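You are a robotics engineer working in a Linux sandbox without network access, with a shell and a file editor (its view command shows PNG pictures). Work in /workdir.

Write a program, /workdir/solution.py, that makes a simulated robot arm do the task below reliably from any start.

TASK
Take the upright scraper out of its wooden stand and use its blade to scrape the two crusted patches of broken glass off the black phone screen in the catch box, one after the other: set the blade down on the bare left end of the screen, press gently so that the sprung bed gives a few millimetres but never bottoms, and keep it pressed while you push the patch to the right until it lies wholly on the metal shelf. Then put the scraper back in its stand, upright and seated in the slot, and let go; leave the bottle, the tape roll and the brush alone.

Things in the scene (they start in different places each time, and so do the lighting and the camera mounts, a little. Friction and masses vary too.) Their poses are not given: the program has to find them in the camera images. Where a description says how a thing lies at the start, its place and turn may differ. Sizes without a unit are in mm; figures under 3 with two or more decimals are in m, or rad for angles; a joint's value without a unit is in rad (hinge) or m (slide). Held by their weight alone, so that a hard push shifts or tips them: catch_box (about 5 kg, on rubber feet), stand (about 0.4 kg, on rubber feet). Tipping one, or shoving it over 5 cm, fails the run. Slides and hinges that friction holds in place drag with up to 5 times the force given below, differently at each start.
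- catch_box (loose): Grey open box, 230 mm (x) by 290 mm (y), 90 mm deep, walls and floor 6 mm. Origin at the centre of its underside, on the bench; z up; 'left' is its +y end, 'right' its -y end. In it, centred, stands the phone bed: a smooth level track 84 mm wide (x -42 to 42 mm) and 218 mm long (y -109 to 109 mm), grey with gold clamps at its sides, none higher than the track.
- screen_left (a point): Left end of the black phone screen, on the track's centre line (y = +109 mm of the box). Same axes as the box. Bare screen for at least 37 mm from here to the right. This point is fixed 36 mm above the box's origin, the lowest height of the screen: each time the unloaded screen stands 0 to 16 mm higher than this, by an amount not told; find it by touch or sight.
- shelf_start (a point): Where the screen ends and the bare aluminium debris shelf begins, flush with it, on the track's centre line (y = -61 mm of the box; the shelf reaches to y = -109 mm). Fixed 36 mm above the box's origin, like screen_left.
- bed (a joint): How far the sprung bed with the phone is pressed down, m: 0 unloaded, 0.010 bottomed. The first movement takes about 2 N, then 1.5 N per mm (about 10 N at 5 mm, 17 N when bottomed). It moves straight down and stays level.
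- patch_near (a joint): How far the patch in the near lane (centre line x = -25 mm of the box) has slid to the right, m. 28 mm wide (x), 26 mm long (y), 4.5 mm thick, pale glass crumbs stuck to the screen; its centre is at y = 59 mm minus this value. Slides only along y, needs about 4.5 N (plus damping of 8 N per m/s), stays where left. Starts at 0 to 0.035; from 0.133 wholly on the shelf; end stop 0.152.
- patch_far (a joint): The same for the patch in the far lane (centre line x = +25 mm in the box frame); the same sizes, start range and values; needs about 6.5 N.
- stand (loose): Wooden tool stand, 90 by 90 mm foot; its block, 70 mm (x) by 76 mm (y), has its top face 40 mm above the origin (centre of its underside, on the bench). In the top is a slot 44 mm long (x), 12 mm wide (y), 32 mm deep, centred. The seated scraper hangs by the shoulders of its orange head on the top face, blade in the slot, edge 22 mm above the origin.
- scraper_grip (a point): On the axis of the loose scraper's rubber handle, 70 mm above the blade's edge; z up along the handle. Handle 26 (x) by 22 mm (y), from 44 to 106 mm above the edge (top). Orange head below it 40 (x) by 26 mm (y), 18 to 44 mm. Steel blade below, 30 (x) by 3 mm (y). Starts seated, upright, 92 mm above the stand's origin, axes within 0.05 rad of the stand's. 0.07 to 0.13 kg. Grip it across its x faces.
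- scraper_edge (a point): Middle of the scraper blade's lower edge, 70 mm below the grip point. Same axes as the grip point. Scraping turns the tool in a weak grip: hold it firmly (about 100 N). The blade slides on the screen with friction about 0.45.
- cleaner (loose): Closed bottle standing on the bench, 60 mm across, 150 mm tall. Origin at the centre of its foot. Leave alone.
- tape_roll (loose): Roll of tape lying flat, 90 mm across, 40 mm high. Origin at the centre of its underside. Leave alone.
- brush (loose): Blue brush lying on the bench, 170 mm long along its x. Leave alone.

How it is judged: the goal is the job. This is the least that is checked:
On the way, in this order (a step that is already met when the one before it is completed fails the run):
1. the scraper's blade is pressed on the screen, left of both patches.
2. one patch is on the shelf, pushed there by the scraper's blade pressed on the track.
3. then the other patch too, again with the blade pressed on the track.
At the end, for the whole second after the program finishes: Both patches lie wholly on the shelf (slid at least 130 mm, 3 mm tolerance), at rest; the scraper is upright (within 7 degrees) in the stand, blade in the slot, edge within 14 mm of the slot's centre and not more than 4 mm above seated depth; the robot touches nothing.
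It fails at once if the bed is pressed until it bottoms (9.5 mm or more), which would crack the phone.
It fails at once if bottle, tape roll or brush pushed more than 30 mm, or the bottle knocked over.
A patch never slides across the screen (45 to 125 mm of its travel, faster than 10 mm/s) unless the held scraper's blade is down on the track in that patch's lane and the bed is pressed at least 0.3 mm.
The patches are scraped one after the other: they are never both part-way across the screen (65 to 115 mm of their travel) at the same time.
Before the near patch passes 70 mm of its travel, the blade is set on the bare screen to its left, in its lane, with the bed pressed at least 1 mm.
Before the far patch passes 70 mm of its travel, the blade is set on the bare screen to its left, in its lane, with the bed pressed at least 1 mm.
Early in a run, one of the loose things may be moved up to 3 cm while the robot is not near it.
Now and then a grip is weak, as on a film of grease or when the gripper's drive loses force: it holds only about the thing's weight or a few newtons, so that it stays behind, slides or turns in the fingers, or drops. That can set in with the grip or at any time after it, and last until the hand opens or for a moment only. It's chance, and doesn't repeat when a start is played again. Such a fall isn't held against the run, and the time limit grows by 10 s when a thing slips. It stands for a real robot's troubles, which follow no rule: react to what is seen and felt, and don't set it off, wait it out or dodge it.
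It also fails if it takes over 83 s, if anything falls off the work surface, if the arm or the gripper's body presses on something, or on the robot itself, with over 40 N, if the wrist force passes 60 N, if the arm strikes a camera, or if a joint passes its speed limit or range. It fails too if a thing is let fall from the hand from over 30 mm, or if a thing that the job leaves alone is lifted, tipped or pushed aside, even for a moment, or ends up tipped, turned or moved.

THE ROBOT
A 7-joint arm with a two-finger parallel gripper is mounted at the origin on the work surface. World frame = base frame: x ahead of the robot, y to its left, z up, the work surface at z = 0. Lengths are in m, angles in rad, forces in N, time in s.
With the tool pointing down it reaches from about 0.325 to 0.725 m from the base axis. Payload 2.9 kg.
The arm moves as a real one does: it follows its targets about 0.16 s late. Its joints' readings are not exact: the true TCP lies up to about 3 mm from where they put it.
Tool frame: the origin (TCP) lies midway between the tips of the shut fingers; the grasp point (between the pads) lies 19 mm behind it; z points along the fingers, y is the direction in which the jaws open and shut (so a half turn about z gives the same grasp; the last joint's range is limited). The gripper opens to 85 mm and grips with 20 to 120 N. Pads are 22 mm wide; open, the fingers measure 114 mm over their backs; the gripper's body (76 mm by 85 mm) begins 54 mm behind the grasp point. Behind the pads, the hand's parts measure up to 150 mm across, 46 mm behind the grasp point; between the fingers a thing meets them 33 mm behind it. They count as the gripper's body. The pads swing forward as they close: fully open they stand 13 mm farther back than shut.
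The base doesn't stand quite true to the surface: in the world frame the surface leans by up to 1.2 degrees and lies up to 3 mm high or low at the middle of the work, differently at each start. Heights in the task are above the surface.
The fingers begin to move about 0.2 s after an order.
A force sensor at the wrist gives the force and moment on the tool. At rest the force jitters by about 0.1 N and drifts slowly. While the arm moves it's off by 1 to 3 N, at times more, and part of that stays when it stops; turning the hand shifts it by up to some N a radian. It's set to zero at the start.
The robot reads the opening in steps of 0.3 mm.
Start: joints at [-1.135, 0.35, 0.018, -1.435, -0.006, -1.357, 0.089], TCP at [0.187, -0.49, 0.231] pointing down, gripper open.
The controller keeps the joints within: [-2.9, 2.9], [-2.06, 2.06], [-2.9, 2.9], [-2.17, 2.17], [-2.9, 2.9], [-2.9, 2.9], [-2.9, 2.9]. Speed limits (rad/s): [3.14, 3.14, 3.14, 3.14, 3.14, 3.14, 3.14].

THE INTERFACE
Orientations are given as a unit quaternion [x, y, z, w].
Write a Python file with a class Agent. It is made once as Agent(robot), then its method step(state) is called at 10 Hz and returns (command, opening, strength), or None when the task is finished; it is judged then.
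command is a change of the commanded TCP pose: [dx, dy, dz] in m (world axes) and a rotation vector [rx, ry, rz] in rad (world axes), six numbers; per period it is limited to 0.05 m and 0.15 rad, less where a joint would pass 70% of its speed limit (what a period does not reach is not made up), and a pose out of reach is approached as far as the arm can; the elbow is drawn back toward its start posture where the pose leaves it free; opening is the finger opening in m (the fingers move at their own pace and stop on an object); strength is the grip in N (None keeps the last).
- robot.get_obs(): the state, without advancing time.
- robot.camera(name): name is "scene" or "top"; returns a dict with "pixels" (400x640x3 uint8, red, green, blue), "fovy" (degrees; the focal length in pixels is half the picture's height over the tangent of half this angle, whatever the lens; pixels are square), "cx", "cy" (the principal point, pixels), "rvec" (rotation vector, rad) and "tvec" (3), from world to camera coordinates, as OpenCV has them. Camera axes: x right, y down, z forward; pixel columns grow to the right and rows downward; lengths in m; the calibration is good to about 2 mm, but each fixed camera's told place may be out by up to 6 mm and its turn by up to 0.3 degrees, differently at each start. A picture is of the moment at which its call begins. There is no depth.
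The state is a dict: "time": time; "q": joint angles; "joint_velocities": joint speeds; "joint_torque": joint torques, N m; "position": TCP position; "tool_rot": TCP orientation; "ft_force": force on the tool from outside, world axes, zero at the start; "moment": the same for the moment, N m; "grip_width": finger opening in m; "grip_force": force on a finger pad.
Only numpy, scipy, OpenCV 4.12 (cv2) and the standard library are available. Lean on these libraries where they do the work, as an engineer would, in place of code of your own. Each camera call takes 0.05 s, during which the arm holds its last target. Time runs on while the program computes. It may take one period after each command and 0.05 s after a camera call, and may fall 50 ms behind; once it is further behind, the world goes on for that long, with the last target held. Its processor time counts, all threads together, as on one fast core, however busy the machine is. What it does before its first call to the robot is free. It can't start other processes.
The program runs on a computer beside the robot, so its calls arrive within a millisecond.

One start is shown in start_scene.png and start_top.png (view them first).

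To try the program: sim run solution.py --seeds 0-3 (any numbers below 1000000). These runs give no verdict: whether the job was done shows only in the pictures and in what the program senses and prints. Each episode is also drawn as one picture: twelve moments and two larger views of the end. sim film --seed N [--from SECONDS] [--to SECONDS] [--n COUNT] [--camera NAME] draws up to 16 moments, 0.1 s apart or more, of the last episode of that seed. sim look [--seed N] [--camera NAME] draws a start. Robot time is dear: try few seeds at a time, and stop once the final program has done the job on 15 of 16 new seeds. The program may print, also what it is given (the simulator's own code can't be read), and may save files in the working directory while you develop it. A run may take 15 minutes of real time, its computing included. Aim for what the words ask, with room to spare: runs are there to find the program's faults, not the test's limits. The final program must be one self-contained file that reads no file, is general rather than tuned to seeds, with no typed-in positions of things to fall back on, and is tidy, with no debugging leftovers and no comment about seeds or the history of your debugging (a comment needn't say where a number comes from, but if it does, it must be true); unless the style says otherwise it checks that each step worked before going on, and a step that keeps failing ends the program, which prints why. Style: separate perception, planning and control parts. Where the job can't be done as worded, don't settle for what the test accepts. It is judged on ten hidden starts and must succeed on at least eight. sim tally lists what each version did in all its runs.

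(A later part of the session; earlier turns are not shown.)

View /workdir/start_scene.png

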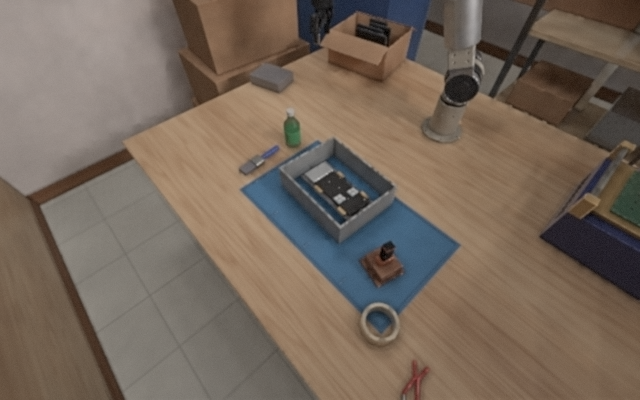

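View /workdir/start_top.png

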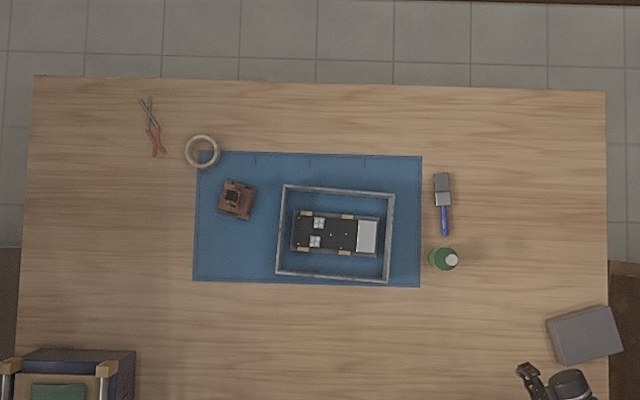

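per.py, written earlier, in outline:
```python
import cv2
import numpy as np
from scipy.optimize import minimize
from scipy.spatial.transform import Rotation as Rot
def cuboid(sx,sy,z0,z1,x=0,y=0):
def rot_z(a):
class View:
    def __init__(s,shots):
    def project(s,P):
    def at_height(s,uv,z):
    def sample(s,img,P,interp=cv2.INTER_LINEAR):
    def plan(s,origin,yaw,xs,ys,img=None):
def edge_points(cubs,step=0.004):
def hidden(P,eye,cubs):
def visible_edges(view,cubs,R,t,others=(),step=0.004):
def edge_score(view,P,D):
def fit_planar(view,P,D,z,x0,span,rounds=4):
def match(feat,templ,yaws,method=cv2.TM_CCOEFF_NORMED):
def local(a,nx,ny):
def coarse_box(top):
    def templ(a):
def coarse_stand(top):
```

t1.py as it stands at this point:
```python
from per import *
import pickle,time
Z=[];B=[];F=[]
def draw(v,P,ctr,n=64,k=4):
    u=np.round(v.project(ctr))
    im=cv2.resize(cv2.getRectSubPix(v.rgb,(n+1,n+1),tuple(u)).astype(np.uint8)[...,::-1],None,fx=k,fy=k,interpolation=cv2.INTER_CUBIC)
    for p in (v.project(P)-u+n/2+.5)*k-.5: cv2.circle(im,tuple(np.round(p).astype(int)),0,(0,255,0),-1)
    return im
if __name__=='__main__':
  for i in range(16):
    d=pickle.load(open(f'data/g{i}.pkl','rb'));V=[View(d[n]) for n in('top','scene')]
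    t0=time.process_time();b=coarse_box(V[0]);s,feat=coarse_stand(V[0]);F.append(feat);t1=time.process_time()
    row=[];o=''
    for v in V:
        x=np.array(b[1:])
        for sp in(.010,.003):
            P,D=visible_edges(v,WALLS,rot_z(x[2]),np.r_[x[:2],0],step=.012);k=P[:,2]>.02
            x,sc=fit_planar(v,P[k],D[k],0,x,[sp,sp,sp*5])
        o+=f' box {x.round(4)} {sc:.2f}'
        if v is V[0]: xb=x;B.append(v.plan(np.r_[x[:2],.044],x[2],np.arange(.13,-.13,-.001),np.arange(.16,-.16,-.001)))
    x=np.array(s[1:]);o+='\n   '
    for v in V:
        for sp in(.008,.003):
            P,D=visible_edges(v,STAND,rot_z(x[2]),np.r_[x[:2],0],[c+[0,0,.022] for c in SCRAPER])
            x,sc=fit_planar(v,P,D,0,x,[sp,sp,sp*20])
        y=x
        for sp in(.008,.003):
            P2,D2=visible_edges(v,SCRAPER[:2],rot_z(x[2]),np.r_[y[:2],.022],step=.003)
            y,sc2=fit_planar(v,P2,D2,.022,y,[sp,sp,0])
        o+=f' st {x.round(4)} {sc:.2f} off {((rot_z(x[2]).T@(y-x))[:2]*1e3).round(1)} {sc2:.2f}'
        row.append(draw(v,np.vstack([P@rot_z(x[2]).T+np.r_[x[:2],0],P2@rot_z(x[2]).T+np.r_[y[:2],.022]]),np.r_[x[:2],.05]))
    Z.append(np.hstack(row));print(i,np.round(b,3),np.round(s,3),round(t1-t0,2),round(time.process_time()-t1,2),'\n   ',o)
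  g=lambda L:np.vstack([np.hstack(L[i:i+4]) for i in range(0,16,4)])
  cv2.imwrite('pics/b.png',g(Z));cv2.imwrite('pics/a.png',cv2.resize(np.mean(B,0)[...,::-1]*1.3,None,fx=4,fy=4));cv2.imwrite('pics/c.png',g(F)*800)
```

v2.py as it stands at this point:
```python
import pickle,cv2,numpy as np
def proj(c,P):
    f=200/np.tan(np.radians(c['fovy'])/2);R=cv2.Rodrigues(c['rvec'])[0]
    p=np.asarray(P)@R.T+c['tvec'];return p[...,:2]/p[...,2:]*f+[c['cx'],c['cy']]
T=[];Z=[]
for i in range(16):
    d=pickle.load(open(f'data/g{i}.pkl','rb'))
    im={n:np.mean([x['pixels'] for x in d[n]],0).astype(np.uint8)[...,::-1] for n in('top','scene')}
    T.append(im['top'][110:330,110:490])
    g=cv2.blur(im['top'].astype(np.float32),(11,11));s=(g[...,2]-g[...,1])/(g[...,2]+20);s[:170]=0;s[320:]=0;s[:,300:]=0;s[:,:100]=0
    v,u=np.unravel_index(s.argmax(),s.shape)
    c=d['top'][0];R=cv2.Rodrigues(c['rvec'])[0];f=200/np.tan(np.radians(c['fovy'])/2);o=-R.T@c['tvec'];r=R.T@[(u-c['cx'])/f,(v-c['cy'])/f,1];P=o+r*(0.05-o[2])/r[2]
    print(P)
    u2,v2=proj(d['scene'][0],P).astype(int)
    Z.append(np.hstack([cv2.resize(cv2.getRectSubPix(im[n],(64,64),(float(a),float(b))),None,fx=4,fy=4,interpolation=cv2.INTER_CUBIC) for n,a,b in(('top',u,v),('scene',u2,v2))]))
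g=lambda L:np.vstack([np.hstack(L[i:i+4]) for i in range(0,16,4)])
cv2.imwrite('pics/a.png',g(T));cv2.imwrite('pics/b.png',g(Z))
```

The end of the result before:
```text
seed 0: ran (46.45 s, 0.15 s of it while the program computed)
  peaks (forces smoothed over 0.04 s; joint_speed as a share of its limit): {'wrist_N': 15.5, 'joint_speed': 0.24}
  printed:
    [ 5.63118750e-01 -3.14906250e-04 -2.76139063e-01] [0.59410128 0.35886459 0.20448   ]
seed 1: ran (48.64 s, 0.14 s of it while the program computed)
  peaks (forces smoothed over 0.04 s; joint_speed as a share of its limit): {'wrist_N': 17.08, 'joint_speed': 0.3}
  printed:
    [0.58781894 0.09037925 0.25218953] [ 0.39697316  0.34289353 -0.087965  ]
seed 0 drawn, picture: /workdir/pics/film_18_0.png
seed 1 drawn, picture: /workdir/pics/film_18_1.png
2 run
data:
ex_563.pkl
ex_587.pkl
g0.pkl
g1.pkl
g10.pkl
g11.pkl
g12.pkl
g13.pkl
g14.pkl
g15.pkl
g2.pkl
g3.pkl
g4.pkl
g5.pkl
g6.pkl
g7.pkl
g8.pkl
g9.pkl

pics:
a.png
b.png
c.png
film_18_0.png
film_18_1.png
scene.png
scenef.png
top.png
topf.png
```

```bash
cd /workdir; cat > t2.py <<'E'
from per import *
import pickle,sys
np.set_printoptions(precision=1,suppress=True,linewidth=200)
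rows=[]
for nm in('563','587'):
    log,pics=pickle.load(open(f'data/ex_{nm}.pkl','rb'));T=[]
    for tag,st,d in pics[1:]:
        v=View(d['scene']);u=v.project(st['position']-[0,0,.01])
        im=cv2.resize(cv2.getRectSubPix(v.rgb,(70,90),tuple(u)).astype(np.uint8)[...,::-1],None,fx=4,fy=4,interpolation=cv2.INTER_CUBIC)
        cv2.circle(im,tuple(((v.project(st['position'])-u+[35,45])*4).astype(int)),2,(0,255,0),-1);cv2.putText(im,tag,(5,20),0,.6,(255,255,255));T.append(im)
    rows+=[np.hstack(T[:7]),np.hstack(T[7:14])]
    if nm=='563':
      for i,l in enumerate(log):
        if l['tag']!='go' and (l['tag'] in('touch','seat') or i%3==0) or i%10==0:print(f"{l['time']:.1f}",l['tag'],l['position']*1e3,(l['position']-l['cmd'])*1e3,l['ft_force'],l['moment'].round(2)*10,round(l['grip_width']*1e3,1),round(l['grip_force']),round(l['q'][6],2))
      cv2.imwrite('pics/c.png',np.vstack([np.hstack([pics[i][2]['top'][0]['pixels'][...,::-1] for i in r]) for r in((1,6),(7,12))]))
cv2.imwrite('pics/a.png',np.vstack(rows))
E
python3 t2.py
```

View /workdir/pics/a.png

View /workdir/pics/c.png

View /workdir/pics/film_18_0.png

```text
0.0  [ 192.6 -488.   228.2] [0. 0. 0.] [0. 0. 0.] [-0.  -0.  -0.1] 85.5 0 0.09
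1.2 go [ 247.5 -365.7  231.1] [-24.7 -45.5   4.5] [-0.9 -0.3  0.1] [-0.   0.3 -0. ] 0.0 0 -0.09
2.2 go [402.9 -31.5 227.6] [-33.2 -57.    4.3] [-0.3 -0.5  0.9] [0.  0.5 0. ] 0.0 0 -0.36
3.2 go [550.  276.8 225.9] [-21.8 -35.1   5.4] [-0.3 -0.8  0.2] [0.1 0.2 0.2] 0.0 0 -0.75
4.2 go [590.  356.  182.4] [-4.1 -2.8 12.4] [-0.1 -1.3 -0.3] [-0.3  0.1 -0.1] 0.0 0 -0.98
5.2 touch [589.4 356.8 149.3] [-4.7 -2.1  7.3] [-0.5 -1.5 -0.3] [-0.3  0.2  0. ] 0.0 0 -1.02
5.3 touch [589.2 356.7 146.7] [-4.9 -2.2  4.7] [-0.3 -0.6 -0. ] [-0.3  0.2  0.1] 0.0 0 -1.02
5.5 touch [588.9 356.6 145.7] [-5.2 -2.3  3.7] [-0.4 -0.8  0.1] [-0.3  0.2  0. ] 0.0 0 -1.03
5.5 touch [588.3 356.3 144.7] [-5.8 -2.6  2.7] [-0.3 -0.8  0.2] [-0.3  0.3  0.1] 0.0 0 -1.03
5.7 touch [587.6 355.9 143.7] [-6.5 -2.9  2.5] [-0.6 -0.7  0.1] [-0.3  0.5  0.2] 0.0 0 -1.03
5.8 touch [587.1 355.7 142.7] [-7.  -3.1  2.3] [-0.4 -1.1 -0.2] [-0.4  0.5  0. ] 0.0 0 -1.04
5.8 touch [587.6 355.9 142.5] [-6.5 -3.   2.9] [-0.3 -0.8 -0.1] [-0.1  0.2  0. ] 0.0 0 -1.04
6.0 touch [588.1 356.1 142.3] [-6.  -2.8  3.5] [-0.1 -0.9 -0. ] [-0.3  0.3  0.1] 0.0 0 -1.04
6.0 touch [588.3 356.2 141.8] [-5.8 -2.6  3.8] [-0.4 -0.8 -0. ] [-0.3  0.1  0.1] 0.0 0 -1.05
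6.2 touch [588.5 356.3 141.2] [-5.6 -2.5  4. ] [-0.3 -0.7 -0.1] [-0.3  0.2  0.1] 0.0 0 -1.05
6.2 touch [588.6 356.4 140.5] [-5.5 -2.5  4.1] [-0.4 -0.8 -0.1] [-0.3  0.2 -0. ] 0.0 0 -1.05
6.3 touch [588.7 356.4 139.7] [-5.4 -2.5  4.1] [-0.3 -0.7  0. ] [-0.1  0.2  0.1] 0.0 0 -1.05
6.5 touch [588.7 356.5 139. ] [-5.4 -2.4  4.2] [-0.3 -0.6 -0.1] [-0.3  0.3  0. ] 0.0 0 -1.06
6.5 touch [588.7 356.5 138.2] [-5.4 -2.4  4.2] [-0.5 -0.9 -0. ] [-0.2  0.2 -0. ] 0.0 0 -1.06
6.7 touch [588.7 356.5 137.4] [-5.4 -2.4  4.2] [-0.3 -0.8 -0.1] [-0.3  0.2  0.1] 0.0 0 -1.06
6.8 touch [588.7 356.6 136.7] [-5.4 -2.3  4.3] [-0.3 -0.6  0.1] [-0.2  0.3  0. ] 0.0 0 -1.06
6.8 touch [588.5 357.1 135.9] [-5.6 -1.8  4.3] [-0.2 -0.8  0.1] [-0.3  0.2 -0.1] 0.0 0 -1.06
7.0 touch [587.9 358.3 135. ] [-6.2 -0.5  4.2] [-0.6 -0.8  0.3] [-0.4  0.4  0.1] 0.0 0 -1.07
7.0 touch [587.2 359.6 134.2] [-6.9  0.7  4.2] [-0.8 -0.5 -0.1] [0.1 0.5 0.1] 0.0 0 -1.07
7.2 touch [588.1 357.9 133.4] [-6.  -0.9  4.2] [-0.4 -0.7  0.3] [-0.4  0.   0.1] 0.0 0 -1.07
7.2 touch [588.3 357.5 133. ] [-5.8 -1.3  4.6] [-1.  -0.2  2.6] [0.7 1.3 0.1] 0.0 1 -1.07
7.3 touch [588.4 357.4 133.1] [-5.7 -1.5  4.7] [-1.1  0.1  4.6] [1.4 1.9 0. ] 0.0 2 -1.07
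7.5 touch [588.4 357.3 133. ] [-5.7 -1.6  4.6] [-1.4  0.1  5.9] [1.5 2.2 0.1] 0.0 3 -1.07
7.5 touch [588.4 357.3 133. ] [-5.7 -1.5  4.6] [-1.5  0.2  6.2] [1.5 2.6 0. ] 0.0 3 -1.08
7.7 touch [588.4 357.4 133. ] [-5.7 -1.5  4.6] [-1.5  0.1  6.2] [1.6 2.5 0.1] 0.0 3 -1.08
8.0 up [588.9 357.1 133.9] [-5.2 -1.8 -6.8] [-0.5 -0.6 -0.5] [-0.3  0.3 -0. ] 0.0 0 -1.08
8.2 up [588.6 356.2 148. ] [-5.5 -2.6 -5.1] [-0.4 -1.2  0.2] [-0.3  0.3  0. ] 0.0 0 -1.09
8.4 up [588.7 356.4 153.9] [-5.4 -2.4  0.8] [-0.7 -0.8  0.3] [-0.3  0.3  0.1] 13.4 0 -1.09
8.6 up [588.7 356.4 154.9] [-5.4 -2.4  1.9] [-0.4 -0.8 -0. ] [-0.3  0.2  0.1] 28.2 0 -1.09
8.8 up [588.7 356.5 156. ] [-5.4 -2.4  3. ] [-0.4 -0.7 -0.2] [-0.3  0.2 -0. ] 60.0 0 -1.09
9.2 down [588.7 356.4 156.5] [-5.4 -2.5  5.8] [-0.6 -0.9  0.1] [-0.4  0.3  0.1] 60.0 0 -1.09
9.6 down [590.4 357.3 154.3] [-3.7 -1.6 14.3] [-0.4 -0.9 -0.3] [-0.3  0.3  0.1] 60.0 0 -1.1
9.8 down [589.2 356.7 137.1] [-4.9 -2.2 12.9] [-0.3 -0.8  0.4] [-0.3  0.3  0.1] 60.0 0 -1.1
10.2 down [588.9 356.5 119. ] [-5.2 -2.4 11.8] [-0.2 -0.3 -0.2] [-0.3  0.3  0.1] 60.0 0 -1.1
10.4 down [588.8 356.5 102.8] [-5.3 -2.4 10.1] [-0.5 -0.4 -0.3] [-0.3  0.2  0. ] 60.0 0 -1.1
10.6 down [588.8 356.5  98.3] [-5.3 -2.4  9.1] [-0.3 -0.8  0.2] [-0.3  0.3  0. ] 60.0 0 -1.1
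10.8 down [588.8 356.4  91.2] [-5.3 -2.4  6.6] [-0.6 -1.   0.3] [-0.2  0.3  0.1] 60.0 0 -1.1
11.1 down [588.8 356.5  87.4] [-5.3 -2.4  3.4] [-0.3 -0.7 -0.1] [-0.2  0.3  0. ] 60.0 0 -1.1
11.4 close [588.6 356.3  86.9] [-5.5 -2.5  2.9] [-0.6 -0.8 -0.2] [-0.   0.3  0. ] 60.0 0 -1.1
11.7 close [588.5 356.3  86.8] [-5.6 -2.5  2.8] [-0.6 -0.7 -0.1] [-0.3  0.3 -0.1] 46.9 0 -1.1
11.8 close [589.5 356.9  86.8] [-4.6 -1.9  2.8] [ 1.1 -0.7  0.8] [ 0.1 -1.   0. ] 31.8 0 -1.1
12.1 close [589.1 356.6  87.1] [-5.  -2.3  3.1] [ 0.1 -0.7  4.7] [-0.2  0.1 -0. ] 24.4 118 -1.1
12.3 close [589.1 356.6  87.1] [-5.  -2.3  3.1] [ 0.7 -0.4  6.5] [ 0.6 -0.8 -0.1] 24.4 118 -1.1
12.8 lift [589.2 356.5  87.1] [-4.9 -2.3  0.6] [ 0.9 -0.4  5.1] [ 0.6 -1.7  0. ] 24.4 118 -1.1
13.1 lift [587.6 354.6  95.4] [ -6.5  -4.2 -20.3] [ 1.  -0.8 -2.5] [ 0.6 -3.5  0.1] 24.4 118 -1.11
13.3 lift [587.9 357.2 137. ] [ -6.2  -1.6 -17.5] [ 0.2 -0.9 -0.9] [-0.3  0.1  0.1] 24.4 118 -1.11
13.7 lift [588.  357.8 169.5] [-6.1 -1.1 -4.5] [-0.7 -1.  -1.2] [-0.2  0.2  0.2] 24.4 118 -1.11
13.8 lift [588.4 357.1 174.1] [-5.8 -1.7  0.1] [-0.3 -0.7 -0.9] [-0.2  0.1  0.1] 24.4 118 -1.11
13.9 lift [588.5 356.6 176.4] [-5.6 -2.3  2.4] [-0.7 -0.6 -1.1] [-0.4  0.4  0.1] 24.4 118 -1.11
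14.8 go [580.1 265.8 181.6] [ 1.3 39.8  4.5] [-1.  -0.4 -1.9] [-0.1  0.2  0.2] 24.4 118 -1.08
15.8 go [557.8  92.8 183.2] [-5.8 -0.3  3.2] [-0.5 -0.5 -1.2] [-0.2  0.7  0.1] 24.4 118 -1.07
16.9 touch [558.2  90.7 125.8] [-5.4 -2.4  6.8] [-0.5 -0.7 -1.3] [-0.2  0.4 -0. ] 24.4 118 -1.06
16.9 touch [558.3  90.7 123.5] [-5.3 -2.4  4.5] [-0.4 -1.1 -1.4] [-0.4  0.4  0.2] 24.4 118 -1.06
17.1 touch [558.4  90.7 122.7] [-5.2 -2.4  3.7] [-0.4 -1.  -1. ] [-0.3  0.2  0.1] 24.4 118 -1.06
17.1 touch [558.4  90.7 122.3] [-5.2 -2.4  3.3] [-0.6 -0.8 -1. ] [-0.2  0.3  0.1] 24.4 118 -1.06
17.2 touch [558.4  90.7 122. ] [-5.2 -2.4  4. ] [-0.7 -0.8 -1. ] [-0.2  0.4  0.1] 24.4 118 -1.06
17.4 touch [558.3  90.7 121.5] [-5.3 -2.4  4.5] [-0.5 -0.9 -1.2] [-0.2  0.4  0.2] 24.4 118 -1.06
17.4 touch [558.4  90.7 120.7] [-5.2 -2.3  4.7] [-0.7 -1.  -1.3] [-0.3  0.5  0.2] 24.4 118 -1.06
17.6 touch [558.3  90.7 119.6] [-5.3 -2.4  4.6] [-0.6 -0.9 -1.6] [-0.4  0.3  0.1] 24.4 118 -1.06
17.6 touch [558.3  90.7 118.5] [-5.3 -2.4  4.5] [-0.8 -0.9 -1.7] [-0.2  0.4  0. ] 24.4 118 -1.06
17.8 touch [558.3  90.7 117.5] [-5.3 -2.4  4.5] [-0.9 -0.7 -1.4] [-0.3  0.5  0. ] 24.4 118 -1.06
17.9 touch [558.3  90.7 116.6] [-5.3 -2.4  4.6] [-0.7 -0.4 -1.5] [-0.1  0.4  0. ] 24.4 118 -1.06
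17.9 touch [558.3  90.7 115.6] [-5.3 -2.4  4.6] [-0.7 -0.3 -1.1] [-0.2  0.3  0.1] 24.4 118 -1.06
18.1 touch [558.3  90.7 114.6] [-5.3 -2.4  4.6] [-0.5 -0.6 -1. ] [0.  0.2 0.1] 24.4 118 -1.06
18.1 touch [558.3  90.7 113.6] [-5.3 -2.4  4.6] [-0.5 -0.6 -1.2] [-0.1  0.3  0.1] 24.4 118 -1.06
18.2 touch [558.3  90.7 112.6] [-5.3 -2.4  4.6] [-0.9 -0.9 -1.3] [-0.3  0.3  0.1] 24.4 118 -1.06
18.4 touch [558.3  90.7 112. ] [-5.3 -2.4  5. ] [-1.2 -0.7  1.6] [0.2 2.  0.1] 24.4 118 -1.06
18.4 touch [558.4  90.7 111.1] [-5.2 -2.4  5.1] [-1.7 -0.8  2.8] [0.2 2.7 0.1] 24.4 118 -1.05
18.6 touch [558.4  90.7 110.2] [-5.2 -2.4  5.2] [-1.9 -0.6  4.3] [0.2 3.6 0.2] 24.4 118 -1.05
18.6 touch [558.4  90.7 109.3] [-5.2 -2.4  4.3] [-2.2 -0.4  5. ] [ 0.2  4.1 -0. ] 24.4 118 -1.05
18.8 touch [558.4  90.7 108.9] [-5.2 -2.4  3.9] [-2.4 -0.5  5.7] [0.4 4.3 0.2] 24.4 119 -1.05
18.9 touch [558.4  90.7 108.7] [-5.2 -2.3  3.7] [-2.4 -0.5  5.9] [0.2 4.5 0.1] 24.4 119 -1.05
18.9 touch [558.4  90.7 108.6] [-5.2 -2.4  3.6] [-2.3 -0.5  5.9] [0.3 4.5 0.1] 24.4 119 -1.05
19.1 touch [558.4  90.7 108.5] [-5.2 -2.4  3.5] [-2.3 -0.6  6.1] [0.4 4.7 0. ] 24.4 119 -1.05
19.4 scrape [558.4  90.7 108.2] [-4.4  0.5  3.5] [-2.3  0.1  6.5] [2.2 4.2 0.1] 24.4 119 -1.05
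19.6 scrape [558.7  85.6 105.6] [-1.7  4.1  0.8] [-0.1  2.2 10.4] [ 6.1 -0.9  0.3] 24.4 119 -1.07
19.9 scrape [556.4  77.6 105.8] [-1.5  4.7  0.2] [-0.2  1.2 10. ] [ 5.5 -1.2  0.2] 24.4 119 -1.08
20.1 scrape [555.6  74.9 106. ] [-1.5  4.9  0.1] [-0.2  1.4  9.3] [ 5.4 -1.4  0.2] 24.4 119 -1.09
20.2 scrape [553.9  69.5 106.3] [-1.5  5.3  0.1] [-0.2  1.3  8.9] [ 5.  -1.3  0. ] 24.4 119 -1.1
20.6 scrape [551.9  62.8 106.8] [-1.1  7.3  0.2] [1.  6.  8.2] [16.8 -3.6  0.3] 24.4 119 -1.11
20.9 scrape [550.6  58.8 107.3] [ 0.1 11.9  0.6] [2.9 9.9 8. ] [27.  -8.6  0.7] 24.4 119 -1.13
21.1 scrape [549.2  53.8 107.4] [ 0.3 12.7  0.6] [ 3.  10.   7.5] [26.6 -9.3  0.3] 24.4 119 -1.14
21.1 scrape [548.5  51.3 107.4] [ 0.5 13.   0.6] [ 3.5 10.1  7.6] [26.6 -9.8  0.5] 24.4 119 -1.15
21.4 scrape [546.2  42.7 107.4] [ 0.6 13.1  0.5] [ 3.3 10.1  7.3] [26.6 -9.8  0.3] 24.4 119 -1.16
21.8 scrape [543.8  33.9 107.3] [ 0.6 13.   0.6] [ 3.5 10.7  7.2] [26.7 -9.9  0.5] 24.4 119 -1.18
22.1 scrape [541.4  25.2 107.3] [ 0.7 12.9  0.5] [ 3.1 10.   7.5] [26.8 -9.5  0.5] 24.4 119 -1.2
22.4 scrape [539.   16.5 107.2] [ 0.8 12.8  0.6] [ 3.2 10.4  7.2] [26.7 -9.6  0.5] 24.4 119 -1.21
22.6 scrape [536.6   7.7 107.1] [ 0.8 12.7  0.5] [3.  9.9 7.4] [26.7 -9.5  0.5] 24.4 119 -1.23
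22.9 scrape [534.3  -1.1 107. ] [ 0.9 12.7  0.5] [ 3.  10.2  7.4] [26.7 -9.3  0.5] 24.4 119 -1.25
23.1 scrape [533.5  -4.  107. ] [ 1.  12.6  0.5] [2.8 9.6 7.8] [26.6 -9.3  0.5] 24.4 119 -1.25
23.2 scrape [531.9  -9.8 107. ] [ 1.  12.6  0.4] [ 3.  10.1  7.5] [26.6 -9.3  0.4] 24.4 119 -1.26
23.6 scrape [529.5 -18.5 106.9] [ 1.1 12.5  0.4] [ 3.5 10.1  7.3] [26.7 -9.4  0.5] 24.4 119 -1.28
23.9 scrape [527.1 -27.3 106.8] [ 1.1 12.4  0.4] [ 3.4 10.2  7.3] [26.8 -9.4  0.5] 24.4 119 -1.3
24.1 scrape [525.5 -33.1 106.7] [ 1.2 12.3  0.4] [ 3.1 10.3  6.9] [26.7 -9.5  0.5] 24.4 119 -1.31
24.1 scrape [524.7 -36.  106.7] [ 1.2 12.3  0.4] [ 3.2 10.2  7.5] [26.7 -9.3  0.5] 24.4 119 -1.32
24.4 scrape [522.3 -44.8 106.6] [ 1.3 12.2  0.3] [2.8 9.7 7.5] [26.8 -9.3  0.4] 24.4 119 -1.33
24.8 scrape [520.4 -51.8 106.5] [0.1 8.  0.3] [2.6 9.9 7.2] [26.3 -9.1  0.4] 24.4 119 -1.35
25.1 up [520.  -53.2 106.6] [-0.5  5.8  0.3] [3.  9.7 7.1] [25.8 -9.2  0.5] 24.4 119 -1.35
25.4 up [520.  -53.1 106.6] [-1.9  1.   0.3] [2.9 8.5 7.1] [22.7 -8.8  0.7] 24.4 119 -1.34
25.8 up [512.9 -56.8 128.1] [ -9.   -2.7 -40.4] [-2.3 -0.4 -1. ] [-0.   1.3  0. ] 24.4 118 -1.33
26.1 go [524.  -48.2 180.6] [-21.1 -28.7   0.6] [-0.9 -2.  -0.5] [-0.7  1.   0.1] 24.4 118 -1.3
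27.1 go [606.2  77.7 183.4] [-5.5 -1.7  3.4] [-0.5 -0.6 -1.3] [-0.2  0.5 -0. ] 24.4 118 -1.06
28.1 touch [606.5  76.2 125.7] [-5.2 -3.2  6.7] [-0.6 -0.6 -1.2] [-0.3  0.3  0.1] 24.4 118 -1.06
28.1 touch [606.6  76.6 123.5] [-5.1 -2.9  4.5] [-0.4 -0.5 -1.6] [-0.1  0.5  0.2] 24.4 118 -1.06
28.2 touch [606.6  76.8 122.7] [-5.1 -2.6  3.7] [-0.7 -0.6 -1.4] [-0.2  0.4 -0. ] 24.4 118 -1.06
28.4 touch [606.6  76.9 122.5] [-5.1 -2.5  3.5] [-0.6 -0.6 -1.2] [-0.2  0.5  0.1] 24.4 118 -1.06
28.4 touch [606.5  77.  122.2] [-5.2 -2.4  4.2] [-0.7 -0.5 -1.1] [-0.2  0.4  0. ] 24.4 118 -1.06
28.6 touch [606.5  77.  121.5] [-5.2 -2.5  4.5] [-0.5 -0.7 -1.3] [-0.3  0.4  0. ] 24.4 118 -1.06
28.6 touch [606.4  77.1 120.6] [-5.3 -2.4  4.6] [-0.2 -0.6 -1.1] [-0.2  0.2  0.1] 24.4 118 -1.06
28.8 touch [606.4  77.  119.6] [-5.3 -2.4  4.6] [-0.6 -0.5 -1.1] [-0.1  0.3  0. ] 24.4 118 -1.06
28.9 touch [606.4  77.  118.6] [-5.3 -2.4  4.6] [-0.5 -0.5 -1.3] [-0.1  0.2  0. ] 24.4 118 -1.06
28.9 touch [606.4  77.  117.6] [-5.3 -2.4  4.6] [-0.5 -0.4 -1. ] [-0.1  0.3 -0.1] 24.4 118 -1.06
29.1 touch [606.4  77.1 116.6] [-5.4 -2.4  4.6] [-0.6 -0.5 -1.1] [-0.3  0.4 -0.1] 24.4 118 -1.06
29.1 touch [606.4  77.1 115.6] [-5.3 -2.4  4.6] [-0.4 -0.9 -1.1] [-0.3  0.3  0.1] 24.4 118 -1.06
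29.2 touch [606.4  77.1 114.6] [-5.3 -2.4  4.6] [-0.8 -0.7 -1.2] [-0.2  0.3  0.1] 24.4 118 -1.06
29.4 touch [606.4  77.1 113.6] [-5.3 -2.4  4.6] [-0.6 -0.6 -0.8] [-0.3  0.3  0.1] 24.4 118 -1.06
29.4 touch [606.4  77.  112.6] [-5.3 -2.4  4.6] [-0.6 -0.6 -1.2] [-0.2  0.4 -0. ] 24.4 118 -1.06
29.6 touch [606.4  77.1 111.9] [-5.3 -2.4  4.9] [-1.  -0.4  1.1] [0.4 1.6 0.2] 24.4 118 -1.06
29.6 touch [606.4  77.1 111.2] [-5.3 -2.4  5.2] [-1.3 -0.4  1.8] [0.4 2.4 0. ] 24.4 118 -1.06
29.8 touch [606.4  77.1 110.3] [-5.3 -2.4  5.3] [-1.6 -0.   3.5] [0.8 3.6 0.2] 24.4 118 -1.06
29.9 touch [606.5  77.1 109.3] [-5.2 -2.4  5.3] [-1.8  0.1  4.7] [1.  4.5 0.1] 24.4 119 -1.06
29.9 touch [606.5  77.1 108.4] [-5.2 -2.4  4.4] [-2.3  0.1  5.8] [1.4 5.1 0.3] 24.4 119 -1.06
30.1 touch [606.5  77.1 108.1] [-5.2 -2.4  4.1] [-2.2 -0.2  6.4] [0.8 5.3 0.2] 24.4 119 -1.06
30.1 touch [606.5  77.1 108. ] [-5.2 -2.4  4. ] [-2.5 -0.3  6.7] [0.9 5.4 0.1] 24.4 119 -1.06
30.2 touch [606.5  77.1 108. ] [-5.2 -2.4  4. ] [-2.4 -0.2  6.6] [1.1 5.5 0.1] 24.4 119 -1.06
30.4 touch [606.5  77.1 108. ] [-5.2 -2.4  4. ] [-2.3 -0.1  6.6] [ 1.2  5.5 -0. ] 24.4 119 -1.06
30.8 scrape [606.4  77.  107.2] [-3.7  3.3  3.4] [-1.5  0.8  8.1] [ 3.2  2.5 -0. ] 24.4 119 -1.07
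31.1 scrape [605.8  71.4 104.7] [-1.9  6.3  0.2] [ 0.1  1.6 10.9] [ 5.6 -0.7 -0. ] 24.4 119 -1.07
31.4 scrape [603.3  62.6 105.4] [-1.9  6.2 -0.2] [ 0.2  1.3 10.2] [ 5.2 -0.8  0.1] 24.4 119 -1.09
31.6 scrape [600.7  53.7 106. ] [-2.1  6.  -0.4] [0.  1.3 9.4] [ 5.  -0.7  0. ] 24.4 119 -1.1
31.9 scrape [598.   44.9 106.4] [-2.2  5.9 -0.5] [-0.2  1.2  8.4] [ 4.5 -0.5  0.1] 24.4 119 -1.12
32.2 scrape [595.5  36.1 106.7] [-2.3  5.7 -0.6] [0.1 1.1 7.7] [ 4.4 -0.5  0. ] 24.4 119 -1.13
32.4 scrape [594.7  33.2 106.8] [-2.3  5.7 -0.5] [-0.3  1.1  7.7] [ 4.3 -0.5 -0.1] 24.4 119 -1.14
32.5 scrape [593.   27.4 106.8] [-2.3  5.7 -0.6] [-0.1  0.9  7.7] [ 4.2 -0.4  0. ] 24.4 119 -1.15
32.9 scrape [592.3  25.4 107.3] [-0.6 12.4 -0.3] [2.9 8.8 7.3] [24.4 -8.8  0.5] 24.4 119 -1.17
33.1 scrape [591.1  21.6 107.5] [ 0.7 17.2 -0. ] [ 5.5 12.4  6.8] [ 32.4 -13.2   0.7] 24.4 119 -1.19
33.4 scrape [589.8  16.8 107.4] [ 1.  18.2  0. ] [ 5.9 12.   7. ] [ 32.2 -13.8   0.5] 24.4 119 -1.2
33.5 scrape [588.9  13.8 107.4] [ 1.  18.1  0. ] [ 5.1 12.5  6.9] [ 32.2 -13.3   0.6] 24.4 119 -1.21
33.8 scrape [586.6   5.1 107.3] [ 1. 18. -0.] [ 5.2 12.1  6.6] [ 32.4 -13.    0.6] 24.4 119 -1.23
34.0 scrape [584.2  -3.6 107.1] [ 1.1 18.  -0.1] [ 5.  12.1  7.1] [ 32.5 -12.7   0.5] 24.4 119 -1.24
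34.4 scrape [581.8 -12.4 107. ] [ 1.2 17.9 -0.1] [ 5.2 12.1  7. ] [ 32.4 -12.7   0.7] 24.4 119 -1.26
34.6 scrape [579.4 -21.1 107. ] [ 1.3 17.8 -0.2] [ 4.7 12.3  7.5] [ 32.8 -12.1   0.7] 24.4 119 -1.27
35.0 scrape [577.  -29.8 106.9] [ 1.3 17.7 -0.3] [ 4.7 12.1  6.9] [ 32.4 -11.9   0.5] 24.4 119 -1.29
35.2 scrape [574.6 -38.5 106.8] [ 1.4 17.7 -0.3] [ 4.1 11.9  7.4] [ 32.4 -11.5   0.7] 24.4 119 -1.31
35.4 scrape [573.9 -41.4 106.7] [ 1.4 17.7 -0.3] [ 4.4 12.1  7.5] [ 32.7 -11.5   0.5] 24.4 119 -1.31
35.5 scrape [572.3 -47.2 106.7] [ 1.5 17.6 -0.4] [ 4.3 11.9  7.2] [ 32.3 -11.3   0.7] 24.4 119 -1.32
35.9 scrape [569.9 -56.  106.6] [ 1.5 17.5 -0.4] [ 3.7 12.4  7.1] [ 32.5 -10.9   0.7] 24.4 119 -1.34
36.1 scrape [568.6 -60.7 106.5] [ 0.2 12.8 -0.5] [ 3.9 12.   7.4] [ 32.1 -10.7   0.6] 24.4 119 -1.35
36.5 up [568.5 -61.1 106.5] [-0.2 11.5 -0.5] [ 4.2 11.9  7.2] [ 31.8 -10.7   0.7] 24.4 119 -1.35
36.5 up [568.5 -61.2 106.5] [-0.7  9.5 -0.5] [ 4.2 12.   7.2] [ 31.6 -10.7   0.6] 24.4 119 -1.35
36.9 up [568.4 -61.  106.7] [ -1.6   6.7 -11.7] [4.  9.9 6. ] [ 26.6 -10.7   0.8] 24.4 119 -1.34
37.1 up [561.  -74.6 148.8] [ -9.   -6.9 -31.2] [-1.5 -2.  -0.2] [-1.5  0.6 -0.1] 24.4 118 -1.33
37.5 go [563.7 -63.3 177.4] [ -7.5 -17.2  -2.3] [-0.5 -1.1 -1.1] [-0.5  0.2  0. ] 24.4 118 -1.32
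38.5 go [576.8 159.9 184.3] [ -8.5 -43.2   8.1] [-0.2 -0.7 -1.1] [-0.3  0.2  0.1] 24.4 118 -1.15
39.5 go [586.7 357.2 179.7] [-7.4 -1.7  5.6] [-0.5 -0.8 -0.8] [-0.2  0.3  0.1] 24.4 118 -1.08
40.4 seat [589.8 356.7 122.3] [-4.3 -2.2 13.3] [-0.  -0.6 -2. ] [-0.1  0.4 -0.1] 24.4 118 -1.08
40.5 seat [589.5 356.6 116.2] [-4.6 -2.2  7.1] [-0.4 -0.6 -1.5] [-0.1  0.5  0.2] 24.4 118 -1.08
40.5 seat [589.4 356.6 114.1] [-4.7 -2.2  5. ] [-0.2 -0.5 -1.1] [-0.1  0.3  0. ] 24.4 118 -1.08
40.6 seat [589.2 356.6 113.2] [-4.9 -2.3  4.2] [-0.3 -0.6 -0.9] [-0.2  0.4  0.1] 24.4 118 -1.09
40.8 seat [589.1 356.6 112.6] [-5.  -2.3  4.8] [-0.4 -0.6 -0.8] [-0.2  0.3  0. ] 24.4 118 -1.09
40.9 seat [589.  356.5 111.6] [-5.1 -2.3  5. ] [-0.6 -0.4 -1. ] [-0.1  0.3 -0. ] 24.4 118 -1.09
41.0 seat [588.9 356.5 110.4] [-5.2 -2.3  5. ] [-0.7 -0.7 -1. ] [-0.1  0.4 -0. ] 24.4 118 -1.09
41.0 seat [588.8 356.5 109.2] [-5.3 -2.4  4.9] [-0.5 -0.8 -1. ] [-0.1  0.4 -0. ] 24.4 118 -1.09
41.1 seat [588.8 356.5 107.9] [-5.3 -2.4  4.9] [-0.5 -0.6 -0.9] [-0.3  0.3 -0. ] 24.4 118 -1.09
41.2 seat [588.8 356.5 106.7] [-5.3 -2.4  4.9] [-0.3 -0.7 -1.3] [-0.2  0.3  0. ] 24.4 118 -1.09
41.4 seat [588.8 356.5 105.5] [-5.3 -2.4  4.9] [-0.1 -0.6 -1.3] [-0.2  0.2  0. ] 24.4 118 -1.09
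41.5 seat [588.8 356.5 104.3] [-5.3 -2.3  4.9] [-0.  -0.8 -1.2] [-0.1  0.2  0.1] 24.4 118 -1.09
41.5 seat [588.8 356.5 103.1] [-5.3 -2.4  4.9] [-0.5 -0.5 -1.1] [-0.1  0.3  0. ] 24.4 118 -1.09
41.6 seat [588.8 356.5 101.9] [-5.3 -2.4  4.9] [-0.5 -0.6 -1.4] [-0.2  0.3  0.1] 24.4 118 -1.09
41.8 seat [588.8 356.5 100.7] [-5.3 -2.4  4.9] [-0.4 -0.4 -1.1] [-0.1  0.3  0.2] 24.4 118 -1.1
41.9 seat [588.8 356.5  99.5] [-5.3 -2.4  4.9] [-0.8 -0.7 -1.2] [-0.2  0.4 -0. ] 24.4 118 -1.1
42.0 seat [588.8 356.5  98.3] [-5.3 -2.4  4.9] [-0.3 -1.  -1.1] [-0.3  0.3  0. ] 24.4 118 -1.1
42.0 seat [588.8 356.5  97. ] [-5.3 -2.4  4.8] [-0.2 -0.7 -1.3] [-0.3  0.2  0.1] 24.4 118 -1.1
42.1 seat [588.8 356.5  95.9] [-5.3 -2.4  4.9] [-0.2 -0.7 -1.2] [-0.2  0.2  0.1] 24.4 118 -1.1
42.2 seat [588.7 356.5  94.7] [-5.4 -2.4  4.9] [ 0.  -0.9 -1.1] [-0.2  0.3  0.1] 24.4 118 -1.1
42.4 seat [588.8 356.5  93.5] [-5.3 -2.4  4.9] [-0.3 -1.  -1.2] [-0.2  0.3  0.1] 24.4 118 -1.1
42.5 seat [588.8 356.5  92.3] [-5.3 -2.4  4.9] [-0.4 -0.9 -1.2] [-0.2  0.2  0.2] 24.4 118 -1.1
42.5 seat [588.8 356.4  91.1] [-5.3 -2.4  4.9] [-0.5 -0.8 -0.9] [-0.2  0.3  0. ] 24.4 118 -1.1
42.6 seat [588.8 356.5  89.9] [-5.3 -2.4  4.9] [-0.2 -1.  -1. ] [-0.1  0.2 -0. ] 24.4 118 -1.1
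42.8 seat [588.8 356.5  88.7] [-5.3 -2.4  4.9] [-0.4 -0.7 -1.2] [-0.2  0.1  0.1] 24.4 118 -1.1
42.9 seat [588.8 356.5  87.5] [-5.3 -2.4  4.9] [-0.2 -0.5 -1. ] [-0.2  0.3  0. ] 24.4 118 -1.1
43.0 seat [588.8 356.5  87.1] [-5.3 -2.4  5.7] [-1.1 -0.7  3.7] [-0.6  2.9  0.1] 24.4 119 -1.1
43.0 seat [588.8 356.5  87. ] [-5.3 -2.4  5.6] [-2.3 -1.1  8.1] [-1.2  6.3  0.1] 24.4 119 -1.1
43.1 seat [588.8 356.5  87. ] [-5.3 -2.4  5.6] [-2.7 -1.3  9.3] [-1.7  7.4  0.1] 24.4 119 -1.1
43.2 seat [588.8 356.5  87. ] [-5.3 -2.4  5.6] [-2.8 -1.4  9.8] [-1.8  7.7  0.1] 24.4 119 -1.1
43.4 seat [588.8 356.5  87.1] [-5.3 -2.4  5.6] [-2.7 -1.2 10.2] [-1.6  7.6  0.1] 24.4 119 -1.1
43.5 seat [588.8 356.5  87. ] [-5.3 -2.4  5.6] [-2.6 -1.1 10.4] [-1.5  7.3  0.1] 24.4 119 -1.1
43.5 seat [589.1 356.7  84.6] [-5.  -2.2  3.2] [-0.7 -0.7 -0.3] [-0.3  0.6  0.1] 37.7 0 -1.1
43.6 seat [589.  356.6  84.3] [-5.1 -2.3  2.8] [-0.5 -0.6  0.2] [-0.2  0.3  0. ] 52.6 0 -1.1
43.8 seat [588.9 356.6  84.1] [-5.2 -2.3  2.7] [-0.7 -0.6  0.2] [-0.2  0.4  0.1] 60.0 0 -1.1
43.9 seat [588.9 356.5  84.1] [-5.2 -2.3  2.7] [-0.6 -0.6  0.1] [-0.2  0.4 -0. ] 60.0 0 -1.1
44.0 seat [588.8 356.5  84. ] [-5.3 -2.4  2.6] [-0.5 -0.7  0.2] [-0.2  0.3  0.1] 60.0 0 -1.11
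44.0 seat [588.8 356.5  84. ] [-5.3 -2.4  2.6] [-0.5 -0.8  0.2] [-0.3  0.5  0.2] 60.0 0 -1.11
44.1 seat [588.5 356.4  84. ] [-5.6 -2.5 -5.1] [-0.2 -0.5  0.2] [ 0.   0.1 -0. ] 60.0 0 -1.11
44.2 seat [586.4 354.9  85.5] [ -7.7  -3.9 -23.4] [-0.3 -0.8 -1. ] [-0.2  0.4 -0. ] 60.0 0 -1.11
44.4 seat [587.  353.8  97.8] [ -7.1  -5.1 -38.1] [-1.3 -1.2 -1.7] [-0.7  0.1  0.1] 60.0 0 -1.11
44.5 seat [587.6 354.8 120.4] [ -6.5  -4.1 -45.1] [-0.8  1.  -0.9] [-0.2  0.2  0.1] 60.0 0 -1.11
44.5 seat [587.2 356.8 147. ] [ -6.9  -2.  -45.5] [-0.3 -1.2 -0.1] [-0.3  0.1  0.2] 60.0 0 -1.11
44.6 seat [587.  358.3 173.5] [ -7.1  -0.6 -38.8] [ 0.3 -1.7  0.8] [-0.1  0.3  0.1] 60.0 0 -1.11
44.8 seat [587.2 358.4 195.5] [ -6.9  -0.4 -24.5] [-0.5 -0.8 -0.2] [-0.2  0.2 -0.1] 60.0 0 -1.11
44.9 seat [587.2 358.3 208.7] [ -6.9  -0.6 -11.3] [-0.5 -0.3  0.5] [-0.3  0.2  0.2] 60.0 0 -1.11
45.0 seat [587.3 357.8 215.3] [-6.8 -1.1 -4.7] [-0.  -0.5 -0.3] [-0.2  0.1  0.2] 60.0 0 -1.11
45.0 seat [587.7 357.3 218.8] [-6.4 -1.6 -1.2] [-0.3 -1.2  0.4] [-0.5  0.3  0. ] 60.0 0 -1.11
```

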